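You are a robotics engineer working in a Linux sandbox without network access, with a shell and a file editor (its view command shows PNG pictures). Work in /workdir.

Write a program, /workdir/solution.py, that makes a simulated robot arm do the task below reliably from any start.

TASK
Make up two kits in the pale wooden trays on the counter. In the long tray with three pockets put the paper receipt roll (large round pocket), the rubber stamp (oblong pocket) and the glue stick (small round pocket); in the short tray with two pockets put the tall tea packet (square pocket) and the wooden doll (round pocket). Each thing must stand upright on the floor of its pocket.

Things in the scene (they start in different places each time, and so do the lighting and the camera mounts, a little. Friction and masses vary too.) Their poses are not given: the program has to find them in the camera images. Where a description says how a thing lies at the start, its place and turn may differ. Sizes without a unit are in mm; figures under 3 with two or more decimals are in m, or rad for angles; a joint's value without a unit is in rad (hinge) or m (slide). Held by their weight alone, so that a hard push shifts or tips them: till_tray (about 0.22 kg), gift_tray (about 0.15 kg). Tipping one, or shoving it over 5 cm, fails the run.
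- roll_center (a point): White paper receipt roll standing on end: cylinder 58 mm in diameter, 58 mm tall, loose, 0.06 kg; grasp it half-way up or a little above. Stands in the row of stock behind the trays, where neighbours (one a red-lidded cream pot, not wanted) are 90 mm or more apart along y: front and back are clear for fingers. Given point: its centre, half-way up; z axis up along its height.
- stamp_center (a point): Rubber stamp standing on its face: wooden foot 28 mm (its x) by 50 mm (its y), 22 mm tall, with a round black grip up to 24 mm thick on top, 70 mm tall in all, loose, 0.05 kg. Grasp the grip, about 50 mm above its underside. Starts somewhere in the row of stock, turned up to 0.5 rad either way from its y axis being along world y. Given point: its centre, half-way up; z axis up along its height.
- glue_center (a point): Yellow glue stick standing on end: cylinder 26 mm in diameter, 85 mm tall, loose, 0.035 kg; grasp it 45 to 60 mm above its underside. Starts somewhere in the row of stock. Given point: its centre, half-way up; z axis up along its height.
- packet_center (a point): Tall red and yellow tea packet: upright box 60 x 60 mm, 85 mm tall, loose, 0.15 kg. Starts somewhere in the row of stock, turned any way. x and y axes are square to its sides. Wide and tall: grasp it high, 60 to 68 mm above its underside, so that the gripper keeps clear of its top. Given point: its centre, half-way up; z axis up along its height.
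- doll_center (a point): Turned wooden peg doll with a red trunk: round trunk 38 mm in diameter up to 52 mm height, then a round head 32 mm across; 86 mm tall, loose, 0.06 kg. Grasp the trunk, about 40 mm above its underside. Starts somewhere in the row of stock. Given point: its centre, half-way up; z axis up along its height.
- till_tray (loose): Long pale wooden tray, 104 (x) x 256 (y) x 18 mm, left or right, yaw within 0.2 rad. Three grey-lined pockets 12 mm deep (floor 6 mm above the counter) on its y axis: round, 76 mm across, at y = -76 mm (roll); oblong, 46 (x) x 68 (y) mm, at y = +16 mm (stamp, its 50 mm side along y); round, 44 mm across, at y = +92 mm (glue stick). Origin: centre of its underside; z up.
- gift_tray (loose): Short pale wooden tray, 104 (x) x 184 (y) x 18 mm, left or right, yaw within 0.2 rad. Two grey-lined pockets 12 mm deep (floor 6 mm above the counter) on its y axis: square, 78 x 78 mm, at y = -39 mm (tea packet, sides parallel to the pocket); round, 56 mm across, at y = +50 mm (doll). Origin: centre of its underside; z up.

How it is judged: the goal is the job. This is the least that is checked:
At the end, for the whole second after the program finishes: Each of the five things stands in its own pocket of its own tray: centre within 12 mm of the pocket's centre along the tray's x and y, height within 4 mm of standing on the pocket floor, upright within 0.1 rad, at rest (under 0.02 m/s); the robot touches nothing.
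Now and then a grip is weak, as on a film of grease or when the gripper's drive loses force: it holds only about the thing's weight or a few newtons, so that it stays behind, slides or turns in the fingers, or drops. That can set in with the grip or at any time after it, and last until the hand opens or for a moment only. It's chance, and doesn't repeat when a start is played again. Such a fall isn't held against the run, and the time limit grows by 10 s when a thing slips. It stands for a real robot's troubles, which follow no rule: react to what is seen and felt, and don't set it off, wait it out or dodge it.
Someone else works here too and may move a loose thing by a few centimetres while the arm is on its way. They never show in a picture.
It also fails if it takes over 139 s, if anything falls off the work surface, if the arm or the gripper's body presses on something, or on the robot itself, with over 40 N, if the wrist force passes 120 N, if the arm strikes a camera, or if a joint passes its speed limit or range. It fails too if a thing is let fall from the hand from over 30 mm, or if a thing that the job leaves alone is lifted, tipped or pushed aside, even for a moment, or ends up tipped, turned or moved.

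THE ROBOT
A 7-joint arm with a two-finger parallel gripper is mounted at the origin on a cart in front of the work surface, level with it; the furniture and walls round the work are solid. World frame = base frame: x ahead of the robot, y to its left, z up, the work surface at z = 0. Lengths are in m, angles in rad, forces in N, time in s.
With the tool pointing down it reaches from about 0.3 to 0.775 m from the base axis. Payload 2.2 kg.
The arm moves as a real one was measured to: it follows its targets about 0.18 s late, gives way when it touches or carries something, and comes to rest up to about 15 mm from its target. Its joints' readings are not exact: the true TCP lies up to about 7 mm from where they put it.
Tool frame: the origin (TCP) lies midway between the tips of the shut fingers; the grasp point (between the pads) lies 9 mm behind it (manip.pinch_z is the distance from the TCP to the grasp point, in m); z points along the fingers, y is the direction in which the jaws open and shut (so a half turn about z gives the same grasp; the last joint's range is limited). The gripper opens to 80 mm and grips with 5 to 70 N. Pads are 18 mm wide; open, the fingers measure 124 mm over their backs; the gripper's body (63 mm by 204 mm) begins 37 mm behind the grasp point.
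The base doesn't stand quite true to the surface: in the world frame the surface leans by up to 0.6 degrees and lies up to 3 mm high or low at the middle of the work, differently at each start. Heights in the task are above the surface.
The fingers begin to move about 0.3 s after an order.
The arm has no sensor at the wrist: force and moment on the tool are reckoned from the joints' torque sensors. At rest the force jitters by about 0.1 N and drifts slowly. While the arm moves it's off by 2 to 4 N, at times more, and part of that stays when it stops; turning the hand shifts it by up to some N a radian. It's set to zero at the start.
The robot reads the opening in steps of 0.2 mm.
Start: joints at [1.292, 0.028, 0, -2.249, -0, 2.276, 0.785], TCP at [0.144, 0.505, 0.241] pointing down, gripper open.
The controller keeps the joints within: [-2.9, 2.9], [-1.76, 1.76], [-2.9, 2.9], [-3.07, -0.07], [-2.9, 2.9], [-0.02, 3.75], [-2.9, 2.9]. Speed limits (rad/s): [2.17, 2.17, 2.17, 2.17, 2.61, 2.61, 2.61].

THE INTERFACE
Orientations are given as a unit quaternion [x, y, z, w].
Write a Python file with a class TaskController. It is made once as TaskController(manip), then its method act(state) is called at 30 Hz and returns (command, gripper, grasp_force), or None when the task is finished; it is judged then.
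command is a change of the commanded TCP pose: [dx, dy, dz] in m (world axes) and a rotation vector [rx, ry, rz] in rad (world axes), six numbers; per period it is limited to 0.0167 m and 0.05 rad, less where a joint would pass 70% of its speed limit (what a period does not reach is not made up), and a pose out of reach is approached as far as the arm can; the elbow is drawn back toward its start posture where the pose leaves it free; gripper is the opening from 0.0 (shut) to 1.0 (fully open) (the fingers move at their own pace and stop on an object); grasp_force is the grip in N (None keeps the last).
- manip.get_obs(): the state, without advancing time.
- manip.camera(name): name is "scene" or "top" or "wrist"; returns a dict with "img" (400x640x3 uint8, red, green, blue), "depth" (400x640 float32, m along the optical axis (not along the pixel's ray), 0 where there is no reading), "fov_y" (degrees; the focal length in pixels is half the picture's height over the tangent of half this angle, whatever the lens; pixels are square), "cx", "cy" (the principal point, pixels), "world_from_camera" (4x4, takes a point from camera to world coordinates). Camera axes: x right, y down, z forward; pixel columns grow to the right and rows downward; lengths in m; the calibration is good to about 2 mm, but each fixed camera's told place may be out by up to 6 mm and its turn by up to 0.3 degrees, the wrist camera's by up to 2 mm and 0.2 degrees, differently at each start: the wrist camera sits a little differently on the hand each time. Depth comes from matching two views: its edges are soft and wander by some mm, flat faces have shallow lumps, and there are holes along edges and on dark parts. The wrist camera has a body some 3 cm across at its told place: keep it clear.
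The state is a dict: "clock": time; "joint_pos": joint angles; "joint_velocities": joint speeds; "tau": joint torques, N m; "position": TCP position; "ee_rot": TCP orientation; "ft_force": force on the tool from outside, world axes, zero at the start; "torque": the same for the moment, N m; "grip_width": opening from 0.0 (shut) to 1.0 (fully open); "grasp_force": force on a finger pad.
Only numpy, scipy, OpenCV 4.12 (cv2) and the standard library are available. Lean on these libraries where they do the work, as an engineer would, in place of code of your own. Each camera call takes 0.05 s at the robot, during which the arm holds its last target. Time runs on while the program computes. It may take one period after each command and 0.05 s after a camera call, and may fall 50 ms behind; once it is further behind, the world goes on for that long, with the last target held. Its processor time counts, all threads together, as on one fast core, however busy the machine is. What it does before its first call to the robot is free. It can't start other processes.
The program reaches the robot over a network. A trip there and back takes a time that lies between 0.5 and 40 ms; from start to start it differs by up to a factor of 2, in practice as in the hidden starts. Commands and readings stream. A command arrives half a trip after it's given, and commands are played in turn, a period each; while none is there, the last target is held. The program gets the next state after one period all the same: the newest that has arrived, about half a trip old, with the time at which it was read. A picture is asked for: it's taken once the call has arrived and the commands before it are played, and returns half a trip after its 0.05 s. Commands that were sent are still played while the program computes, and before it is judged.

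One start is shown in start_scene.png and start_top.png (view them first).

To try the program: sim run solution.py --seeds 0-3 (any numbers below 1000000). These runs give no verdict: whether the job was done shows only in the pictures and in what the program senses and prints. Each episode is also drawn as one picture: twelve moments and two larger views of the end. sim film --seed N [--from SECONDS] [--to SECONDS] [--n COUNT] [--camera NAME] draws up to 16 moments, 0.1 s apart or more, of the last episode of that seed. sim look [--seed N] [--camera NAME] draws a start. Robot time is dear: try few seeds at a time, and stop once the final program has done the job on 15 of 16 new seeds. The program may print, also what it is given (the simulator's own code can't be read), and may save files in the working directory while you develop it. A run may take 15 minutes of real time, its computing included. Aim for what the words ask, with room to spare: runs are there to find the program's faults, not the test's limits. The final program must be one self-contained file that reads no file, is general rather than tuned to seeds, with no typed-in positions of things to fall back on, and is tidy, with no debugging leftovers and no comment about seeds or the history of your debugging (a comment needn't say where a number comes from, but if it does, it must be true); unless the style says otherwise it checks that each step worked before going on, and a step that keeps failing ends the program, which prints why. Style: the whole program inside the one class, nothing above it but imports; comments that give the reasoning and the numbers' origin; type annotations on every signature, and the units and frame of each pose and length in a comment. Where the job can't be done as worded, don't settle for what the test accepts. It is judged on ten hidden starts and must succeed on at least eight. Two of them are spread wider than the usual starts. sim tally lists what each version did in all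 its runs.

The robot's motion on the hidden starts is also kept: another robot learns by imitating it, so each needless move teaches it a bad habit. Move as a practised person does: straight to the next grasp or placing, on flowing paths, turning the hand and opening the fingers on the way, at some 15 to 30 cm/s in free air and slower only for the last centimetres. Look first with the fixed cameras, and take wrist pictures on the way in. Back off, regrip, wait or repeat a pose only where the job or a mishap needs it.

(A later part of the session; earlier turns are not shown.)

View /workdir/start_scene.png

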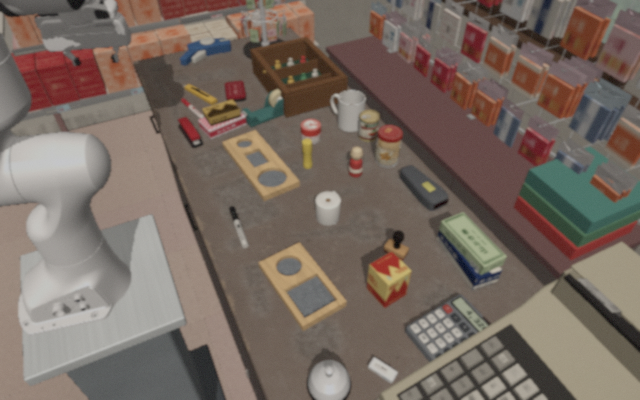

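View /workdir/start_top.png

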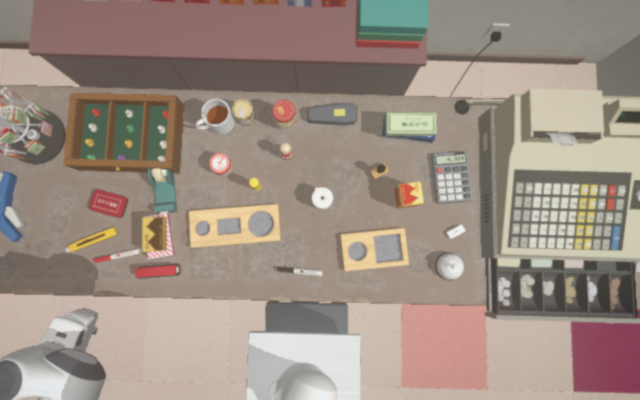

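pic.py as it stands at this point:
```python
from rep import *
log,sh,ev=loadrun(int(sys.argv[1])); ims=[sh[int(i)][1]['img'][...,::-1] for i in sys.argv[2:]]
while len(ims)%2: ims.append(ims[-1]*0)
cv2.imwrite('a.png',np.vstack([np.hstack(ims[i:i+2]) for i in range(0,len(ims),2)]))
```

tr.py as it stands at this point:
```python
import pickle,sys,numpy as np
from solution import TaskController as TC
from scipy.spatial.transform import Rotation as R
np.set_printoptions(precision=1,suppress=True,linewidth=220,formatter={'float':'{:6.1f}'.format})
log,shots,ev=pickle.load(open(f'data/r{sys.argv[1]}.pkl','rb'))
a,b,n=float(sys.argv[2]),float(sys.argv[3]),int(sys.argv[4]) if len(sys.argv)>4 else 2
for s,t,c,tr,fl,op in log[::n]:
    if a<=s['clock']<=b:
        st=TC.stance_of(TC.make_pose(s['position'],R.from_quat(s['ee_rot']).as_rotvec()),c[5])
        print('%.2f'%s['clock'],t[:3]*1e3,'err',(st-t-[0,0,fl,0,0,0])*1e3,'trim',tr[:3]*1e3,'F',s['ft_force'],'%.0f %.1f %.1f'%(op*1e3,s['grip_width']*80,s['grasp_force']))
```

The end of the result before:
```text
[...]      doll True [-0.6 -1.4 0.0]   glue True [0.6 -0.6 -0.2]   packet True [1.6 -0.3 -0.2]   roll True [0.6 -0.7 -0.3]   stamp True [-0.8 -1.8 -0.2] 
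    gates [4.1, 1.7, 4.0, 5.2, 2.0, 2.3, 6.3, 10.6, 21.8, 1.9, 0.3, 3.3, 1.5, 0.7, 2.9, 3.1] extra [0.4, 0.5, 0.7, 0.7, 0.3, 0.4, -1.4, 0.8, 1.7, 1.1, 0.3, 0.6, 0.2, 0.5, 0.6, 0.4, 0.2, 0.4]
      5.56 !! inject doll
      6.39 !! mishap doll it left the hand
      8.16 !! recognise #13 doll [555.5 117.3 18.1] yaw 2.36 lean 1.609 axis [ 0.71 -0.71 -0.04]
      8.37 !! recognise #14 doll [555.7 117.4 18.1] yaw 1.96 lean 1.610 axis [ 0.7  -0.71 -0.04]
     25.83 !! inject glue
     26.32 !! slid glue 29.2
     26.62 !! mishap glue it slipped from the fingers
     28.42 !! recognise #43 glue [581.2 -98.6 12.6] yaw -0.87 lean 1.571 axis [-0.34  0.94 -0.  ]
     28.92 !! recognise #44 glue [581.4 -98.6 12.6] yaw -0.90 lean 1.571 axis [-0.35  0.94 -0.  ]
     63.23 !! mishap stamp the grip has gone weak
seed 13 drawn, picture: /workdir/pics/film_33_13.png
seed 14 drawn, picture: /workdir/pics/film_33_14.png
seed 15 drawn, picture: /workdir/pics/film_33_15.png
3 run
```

```bash
cd /workdir; python3 pic.py 19 13 19; mv a.png b.png; python3 pic.py 20 64 68 69 73; python3 -c "
import cv2,numpy as np;cv2.imwrite('a.png',np.vstack([cv2.imread('b.png'),cv2.imread('a.png')]))"; awk '$1>5.5 && $1<13' data/e19.txt | cut -c1-150; awk '$1>42 && $1<57' data/e20.txt | cut -c1-150; python3 tr.py 20 44 45 2; python3 tr.py 20 47.6 48.8 2; awk '$1>8 && $1<17' data/e21.txt | cut -c1-150
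```

View /workdir/a.png

```text
init 1.2024643421173096
init 1.0533795356750488
  5.66    fit #9 glue 0.06 thru 0.00 [654.0 196.3 15.2] yaw 0.02 lean 0.006 tool [654. 197.  65.]
  5.66    held True [ 0.4  0.1 49.7] tilt 0.007 gap 25.2 F 30.0
  5.66    tray long tray None
  5.86 !! inject glue
  6.11    fit #10 glue 0.01 thru 0.00 [637.6 164.3 72.6] yaw 0.01 lean 0.017 tool [637. 165. 122.]
  6.11    held True [ 0.3  0.1 49.6] tilt 0.008 gap 25.2 F 30.0
  6.11    tray long tray None
  6.56    fit #11 glue 5.68 thru 0.81 [572.5 64.9 57.3] yaw -0.01 lean 0.045 tool [572.  72. 119.]
  6.56    fit #11 glue inf thru 1.00 [637.6 164.3 72.6] yaw 0.01 lean 0.017 tool [572.  72. 119.]
  6.56    fit #11 glue 4.42 thru 0.59 [595.1 124.9 75.3] yaw -0.17 lean 1.587 tool [572.  72. 119.]
  6.56    fit #11 glue 4.65 thru 0.52 [568.1 58.7 42.6] yaw -0.00 lean 0.278 tool [572.  72. 119.]
  6.56    fit #11 glue 5.12 thru 0.91 [593.5 123.8 96.0] yaw -0.32 lean 1.591 tool [572.  72. 119.]
  6.56    fit #11 glue inf thru 1.00 [553.5 21.3 106.7] yaw -0.22 lean 1.201 tool [572.  72. 119.]
  6.56    held False [ 0.3  0.1 49.6] tilt 0.008 gap 27.9 F 0.0
  6.56 !! mishap glue it left the hand
  8.42 !! recognise #13 glue [332.6 77.3 3.3] yaw 1.83 lean 1.594 axis [-0.07 -1.   -0.02]
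  9.01 !! recognise #14 glue [333.1 77.4 3.5] yaw 1.89 lean 1.599 axis [-0.07 -1.   -0.03]
  9.01 PICK glue [333.1 77.4 3.5] yaw 1.89 lean 1.599
  9.01    grasp glue 3.40
  9.01 plan T 1.73 peak 160 goal [329.  15.  10.] [ 0.6  -0.03  1.5 ]
  9.53    fit #15 glue 0.81 thru 0.13 [332.0 77.1 4.0] yaw 1.81 lean 1.608 tool [533.  30. 158.]
 10.05    fit #16 glue 0.90 thru 0.14 [330.3 78.3 4.4] yaw 1.76 lean 1.616 tool [465.  29. 111.]
 10.76    fit #17 glue 0.81 thru 0.11 [330.0 75.0 2.5] yaw 1.95 lean 1.595 tool [333.  25.  47.]
 11.41    fit #18 glue 0.94 thru 0.12 [329.8 73.6 2.4] yaw 1.96 lean 1.595 tool [331.  12.  23.]
 11.44 gate err [3.9 1. ] bias [ 0.6  0.1  0.3 -1.2  0.8 -3.7]
 12.43 !! mishap glue the grasp missed
 12.50    fit #20 glue 0.71 thru 0.09 [330.7 74.1 2.3] yaw 2.21 lean 1.584 tool [326.  11.  10.]
 12.50    held True [-8.6  0.9 62.7] tilt 0.993 gap 12.6 F 30.0
 42.16 !! recognise #64 doll [648.2 201.3 18.2] yaw 1.64 lean 1.607 axis [ 0.53 -0.84 -0.04]
 42.38 !! recognise #65 doll [647.9 200.6 18.2] yaw 1.19 lean 1.610 axis [ 0.54 -0.84 -0.04]
 42.38 PICK doll [647.9 200.6 18.2] yaw 1.19 lean 1.610
 42.38    grasp doll 24.35
 42.38 plan T 1.98 peak 160 goal [674. 160.  13.] [0.72 0.41 2.16]
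 42.86    fit #66 doll 0.05 thru 0.00 [647.7 200.7 18.2] yaw 1.18 lean 1.610 tool [516.  84. 162.]
 43.45    fit #67 doll 0.08 thru 0.00 [647.3 197.5 18.1] yaw 1.16 lean 1.608 tool [555. 119. 151.]
 44.11    fit #68 doll 0.11 thru 0.00 [645.5 197.2 18.1] yaw 1.16 lean 1.608 tool [647. 150.  90.]
 44.80    fit #69 doll 0.06 thru 0.00 [644.8 198.0 18.1] yaw 1.14 lean 1.607 tool [674. 157.  48.]
 44.83 !! back off touched something on the way [-4.  -0.7 13.9] [  6.1  -0.9  28.  -27.2  -7.   14.3]
 45.47    grasp doll 26.34
 45.47 plan T 1.67 peak 82 goal [672. 155.   7.] [ 0.06 -0.03  2.13]
 45.83    fit #70 doll 0.10 thru 0.00 [645.1 197.3 18.1] yaw 1.15 lean 1.607 tool [682. 155.  79.]
 46.23    fit #71 doll 0.08 thru 0.00 [645.9 197.8 18.1] yaw 1.15 lean 1.608 tool [693. 152.  78.]
 46.66    fit #72 doll 0.08 thru 0.00 [646.7 199.2 18.2] yaw 1.17 lean 1.608 tool [683. 153.  66.]
 46.92 gate err [-14.5   6.2] bias [  3.5  -1.3   0.7 -12.2  -9.4  -4.5]
 48.02    fit #73 doll 0.07 thru 0.00 [646.5 200.6 18.1] yaw 1.15 lean 1.607 tool [671. 156.  34.]
 48.68 !! back off the fingers were stopped short [-1.3 -1.1  5.2] [ 2.6  0.3 14.  20.2 -4.3 -3.8]
 49.18    grasp doll 26.99
 49.18 plan T 1.49 peak 79 goal [675. 157.  13.] [-0.31 -0.26  2.13]
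 49.54    fit #74 doll 0.06 thru 0.00 [646.9 200.3 18.2] yaw 1.17 lean 1.609 tool [680. 157.  59.]
 49.88    fit #75 doll 0.09 thru 0.00 [646.8 201.0 18.1] yaw 1.16 lean 1.608 tool [686. 153.  67.]
 50.21    fit #76 doll 0.04 thru 0.00 [646.7 202.3 18.2] yaw 1.16 lean 1.608 tool [673. 160.  69.]
 50.41 gate err [-11.7   5.7] bias [ 2.2 -0.6  0.9 -1.1 -7.2 -5.4]
 51.00    fit #77 doll 0.08 thru 0.01 [645.8 203.1 18.2] yaw 1.15 lean 1.606 tool [672. 157.  41.]
 52.12    fit #78 doll 0.04 thru 0.00 [643.6 203.1 18.2] yaw 1.10 lean 1.606 tool [672. 157.  14.]
 52.12    held True [ 2.6  1.4 54.2] tilt 1.992 gap 29.3 F 29.5
 52.12 gripped err [ -2.9  -2.4   1.    3.6  16.4 -12.6]
 52.12 PLACE doll
 52.12 plan T 2.39 peak 109 goal [398. 129.  15.] [-0.3  -0.25  2.12]
 52.75    fit #79 doll 0.07 thru 0.01 [644.9 200.4 30.7] yaw 1.16 lean 1.594 tool [672. 154.  27.]
 52.75    held True [ 2.6  1.4 54.1] tilt 1.990 gap 29.3 F 29.5
 53.22    fit #80 doll 0.04 thru 0.01 [620.9 200.9 101.6] yaw 0.82 lean 1.591 tool [649. 155.  98.]
 53.22    held True [ 2.7  1.4 54.1] tilt 1.991 gap 29.3 F 29.5
 53.72    fit #81 doll 0.06 thru 0.01 [493.6 187.3 102.4] yaw 0.84 lean 1.584 tool [522. 141.  99.]
 53.72    held True [ 2.6  1.5 54.1] tilt 1.986 gap 29.3 F 29.5
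 54.21    fit #82 doll 0.04 thru 0.00 [378.2 180.2 69.6] yaw 1.20 lean 1.602 tool [408. 135.  65.]
 54.21    held True [ 2.6  1.3 54.1] tilt 1.980 gap 29.3 F 29.5
 54.70    fit #83 doll 0.04 thru 0.01 [369.3 175.6 30.5] yaw 1.25 lean 1.616 tool [397. 130.  26.]
 54.70    held True [ 2.5  1.4 54.1] tilt 1.979 gap 29.3 F 29.5
 54.70 gate err [-0.  -0.1] bias [-2.  -1.1  0.5  2.   0.8 -8.4]
 55.00 placed err [ 1.3 -0.4  2.6  4.6  4.2 -3.5] [ 1.1  1.7 -0.2]
 55.09    tray long tray [540.7 153.7 0.0] yaw 0.20 lean 0.000
 55.12    tray short tray [414.9 -204.2 0.0] yaw 0.11 lean 0.000
 56.66 !! recognise #85 doll [375.6 175.3 18.2] yaw 2.22 lean 1.612 axis [ 0.49 -0.87 -0.04]
44.02 [ 671.2  156.5   60.9] err [ -29.4   -5.6   36.2 -116.9   24.4  -53.8] trim [  -0.1   -1.4    0.9] F [  -0.1    1.2   -0.1] 66 66.0 0.0
44.17 [ 670.8  156.4   57.7] err [ -15.5   -7.1    5.7  -67.6   25.8  -10.1] trim [  -2.2   -2.3    0.8] F [   0.3    2.5   -4.5] 66 66.0 0.0
44.24 [ 670.6  156.4   55.5] err [ -13.3   -6.7   -1.6  -56.8   27.6   -1.1] trim [  -4.1   -3.3    0.8] F [   0.1    2.1   -1.5] 66 66.0 0.0
44.31 [ 670.5  156.4   54.0] err [ -11.4   -5.5   -5.5  -49.9   27.6    5.5] trim [  -5.5   -4.0    0.8] F [  -1.9    0.8   -2.7] 66 66.0 0.0
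44.38 [ 670.5  156.4   52.9] err [  -9.2   -3.7   -6.1  -44.9   25.3    9.3] trim [  -6.5   -4.4    0.7] F [  -1.7    2.8   -1.5] 66 66.0 0.0
44.44 [ 670.6  156.4   48.5] err [  -6.8   -1.9   -0.9  -41.8   20.6   11.0] trim [  -7.2   -4.5    0.3] F [   2.5    1.5   -1.8] 66 66.0 0.0
44.51 [ 670.9  156.6   40.7] err [  -4.4   -0.6    8.6  -40.1   14.6   12.4] trim [  -7.5   -4.4    0.3] F [  -1.4    1.2   -1.9] 66 66.0 0.0
44.58 [ 671.0  156.6   32.8] err [  -2.2    0.2   17.9  -38.3    9.5   13.5] trim [  -7.6   -4.3    0.4] F [  -2.9    2.8   -2.1] 66 66.0 0.0
44.64 [ 671.0  156.6   26.8] err [  -0.4    0.4   23.1  -36.0    6.1   13.1] trim [  -7.5   -4.2    0.5] F [  -0.1    1.4    0.3] 66 66.0 0.0
44.71 [ 670.9  156.9   19.5] err [   1.2    0.0   27.6  -30.7    3.9   14.6] trim [  -6.9   -4.2    0.5] F [ -13.9   -0.1   24.1] 66 66.0 0.0
44.87 [ 677.1  156.0   50.5] err [   1.1   -0.1   -2.8  -26.4   -9.3   14.2] trim [  -0.6   -2.3    1.3] F [  -4.9    1.8   13.9] 66 66.0 0.0
44.93 [ 677.1  156.0   58.0] err [   2.7   -0.2  -10.2  -25.0  -12.9   14.0] trim [  -0.3   -2.8    1.2] F [  -4.0    2.2   15.5] 66 66.0 0.0
45.00 [ 677.1  156.0   67.3] err [   3.4   -0.1  -19.0  -24.4  -14.4   14.4] trim [   0.1   -3.1    1.1] F [  -0.4    3.0    3.3] 66 66.0 0.0
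47.62 [ 674.3  156.7   35.6] err [  -6.2   -1.6   10.9   25.5    9.7   -2.5] trim [  -0.2   -0.1   -1.9] F [   0.5   -0.4   -0.4] 66 66.0 0.0
47.69 [ 674.3  156.7   31.5] err [  -5.6   -1.6   15.2   26.9   10.1   -3.2] trim [  -0.9   -0.3   -1.5] F [   1.4    1.3   -0.6] 66 66.0 0.0
47.76 [ 674.3  156.7   27.9] err [  -5.0   -1.6   18.0   26.4   10.6   -3.9] trim [  -1.5   -0.5   -1.2] F [   1.4    1.5    0.6] 66 66.0 0.0
47.83 [ 674.3  156.7   24.3] err [  -4.3   -1.4   19.1   25.2    9.9   -4.4] trim [  -2.0   -0.7   -1.0] F [   1.3   -0.2    0.2] 66 66.0 0.0
47.89 [ 674.3  156.7   18.5] err [  -3.8   -1.0   21.1   24.2    9.1   -4.8] trim [  -2.4   -0.8   -0.8] F [   0.8    0.8   -0.4] 66 66.0 0.0
48.05 [ 674.3  157.4   12.6] err [  -3.0   -0.6   15.4   21.6    8.8   -6.7] trim [  -2.9   -0.8   -0.6] F [  -0.8    2.3   -1.6] 66 66.0 0.0
48.12 [ 674.3  157.7   10.7] err [  -2.7   -0.6   12.6   21.1    8.9   -7.7] trim [  -3.3   -0.7   -0.5] F [  -0.7    0.9   -1.9] 66 66.0 0.0
48.18 [ 674.3  158.0    9.3] err [  -1.3   -0.4   12.8   21.5    3.5   -7.9] trim [  -3.5   -0.6   -0.3] F [  -1.0   -0.8    1.0] 66 66.0 0.0
48.25 [ 674.3  158.1    7.9] err [   0.1   -0.2   14.1   21.8    0.4   -7.4] trim [  -3.4   -0.5   -0.1] F [   0.1   -0.8    1.9] 66 66.0 0.0
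48.32 [ 674.2  158.2    7.5] err [   1.1   -0.0   14.4   21.7   -1.0   -6.9] trim [  -3.2   -0.5    0.5] F [  -1.9   -0.6    3.3] 66 66.0 0.0
48.38 [ 674.2  158.2    7.5] err [   1.8    0.2   14.3   21.5   -2.1   -6.1] trim [  -2.9   -0.4    1.5] F [  -2.4   -1.2    4.7] 66 66.0 0.0
48.45 [ 674.2  158.2    7.5] err [   2.3    0.3   14.3   21.2   -2.8   -5.4] trim [  -2.6   -0.3    2.8] F [  -1.5   -0.6    4.2] 66 66.0 0.0
48.52 [ 674.2  158.2    7.5] err [   2.4    0.3   14.2   20.8   -3.1   -4.8] trim [  -2.2   -0.3    4.0] F [  -1.7   -1.0    4.9] 66 66.0 0.0
48.58 [ 674.2  158.2    7.5] err [   2.4    0.3   14.2   20.5   -3.3   -4.3] trim [  -1.9   -0.3    5.0] F [  -1.5   -0.9    5.4] 66 66.0 0.0
48.65 [ 674.2  158.2    7.5] err [   2.5    0.3   14.1   20.2   -3.9   -4.0] trim [  -1.6   -0.2    6.0] F [  -1.8   -1.0    6.4] 66 66.0 0.0
48.72 [ 676.8  158.5   24.6] err [   0.1   -0.0   -3.1   20.1   -4.6   -3.6] trim [   1.4   -0.8    1.7] F [  -1.5   -1.0    7.6] 66 66.0 0.0
48.78 [ 676.8  158.5   32.0] err [   0.2    0.0  -10.7   19.9   -5.4   -3.3] trim [   1.3   -0.7    1.5] F [  -2.1   -1.4    8.7] 66 66.0 0.0
  8.16 !! recognise #13 doll [555.5 117.3 18.1] yaw 2.36 lean 1.609 axis [ 0.71 -0.71 -0.04]
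  8.37 !! recognise #14 doll [555.7 117.4 18.1] yaw 1.96 lean 1.610 axis [ 0.7  -0.71 -0.04]
  8.37 PICK doll [555.7 117.4 18.1] yaw 1.96 lean 1.610
  8.37    grasp doll 7.65
  8.37 plan T 2.00 peak 160 goal [588.  85.  12.] [0.59 0.57 2.36]
  8.76    fit #15 doll 0.10 thru 0.00 [555.6 117.2 18.0] yaw 1.94 lean 1.608 tool [484.  36. 161.]
  9.31    fit #16 doll 0.10 thru 0.00 [555.5 114.3 18.0] yaw 1.93 lean 1.607 tool [501.  55. 140.]
  9.93    fit #17 doll 0.07 thru 0.00 [554.1 111.5 18.1] yaw 1.95 lean 1.609 tool [556.  74.  86.]
 10.64    fit #18 doll 0.04 thru 0.00 [553.6 112.0 18.1] yaw 1.94 lean 1.608 tool [587.  81.  38.]
 10.64 gate err [0.7 1.5] bias [ 0.1 -0.5  0.1 -6.8  0.9 -2.4]
 11.76    fit #19 doll 0.09 thru 0.00 [553.1 112.6 18.4] yaw 1.95 lean 1.609 tool [590.  79.  14.]
 11.76    held True [ 2.6  2.5 49.9] tilt 0.800 gap 28.4 F 27.7
 11.76 gripped err [  4.1  -0.1   2.2 -10.9  -6.3   5.5]
 11.76 PLACE doll
 11.76 plan T 2.47 peak 86 goal [615.  15.  50.] [-0.69 -0.4   2.09]
 12.34    fit #20 doll 0.05 thru 0.00 [558.1 113.4 32.2] yaw 1.29 lean 1.591 tool [595.  80.  29.]
 12.34    held True [ 2.6  2.7 49.8] tilt 0.798 gap 28.4 F 27.7
 12.86    fit #21 doll 0.03 thru 0.00 [582.4 90.5 48.7] yaw -0.87 lean 1.161 tool [615.  56.  66.]
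 12.86    held True [ 2.8  2.8 49.8] tilt 0.795 gap 28.4 F 27.8
 13.38    fit #22 doll 0.04 thru 0.00 [581.6 63.8 40.5] yaw -0.96 lean 0.652 tool [605.  41.  78.]
 13.38    held True [ 2.9  2.7 49.6] tilt 0.784 gap 28.4 F 27.8
 13.96    fit #23 doll 0.03 thru 0.00 [587.2 23.6 24.4] yaw -1.03 lean 0.180 tool [598.  17.  72.]
 13.96    held True [ 2.9  2.7 49.6] tilt 0.779 gap 28.4 F 27.8
 14.78    fit #24 doll 0.03 thru 0.00 [609.8 21.7 15.5] yaw -1.05 lean 0.035 tool [614.  19.  65.]
 14.78    held True [ 2.9  2.8 49.7] tilt 0.779 gap 28.4 F 27.9
 14.78 gate err [-1.9  3.5] bias [ 2.1 -1.  -1.  -8.3 -1.3 -0.4]
 15.04 placed err [ -0.9   1.5   2.9  20.7  12.2 -12.3] [-0.1 -1.1 -0.4]
 15.12    tray long tray [457.1 88.7 0.0] yaw -0.09 lean 0.000
 15.16    tray short tray [415.7 -247.9 0.0] yaw -0.06 lean 0.000
 15.22    grasp roll 0.61
 15.26    grasp stamp 1.83
 15.29    grasp glue 0.44
 15.32    grasp packet 0.73
 15.36    grasp doll 0.07
 15.53 PICK doll [612.0 16.0 0.0] yaw -1.05 lean 0.000
 15.53    grasp doll 0.07
 15.53 plan T 1.95 peak 111 goal [612.  16.  42.] [ 0.   -0.    2.09]
 16.31    fit #26 doll 0.04 thru 0.00 [613.3 16.7 -0.0] yaw -1.05 lean 0.010 tool [628.  18.  99.]
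 16.82    fit #27 doll 0.04 thru 0.00 [614.6 14.5 0.1] yaw -1.05 lean 0.014 tool [612.  16. 112.]
```

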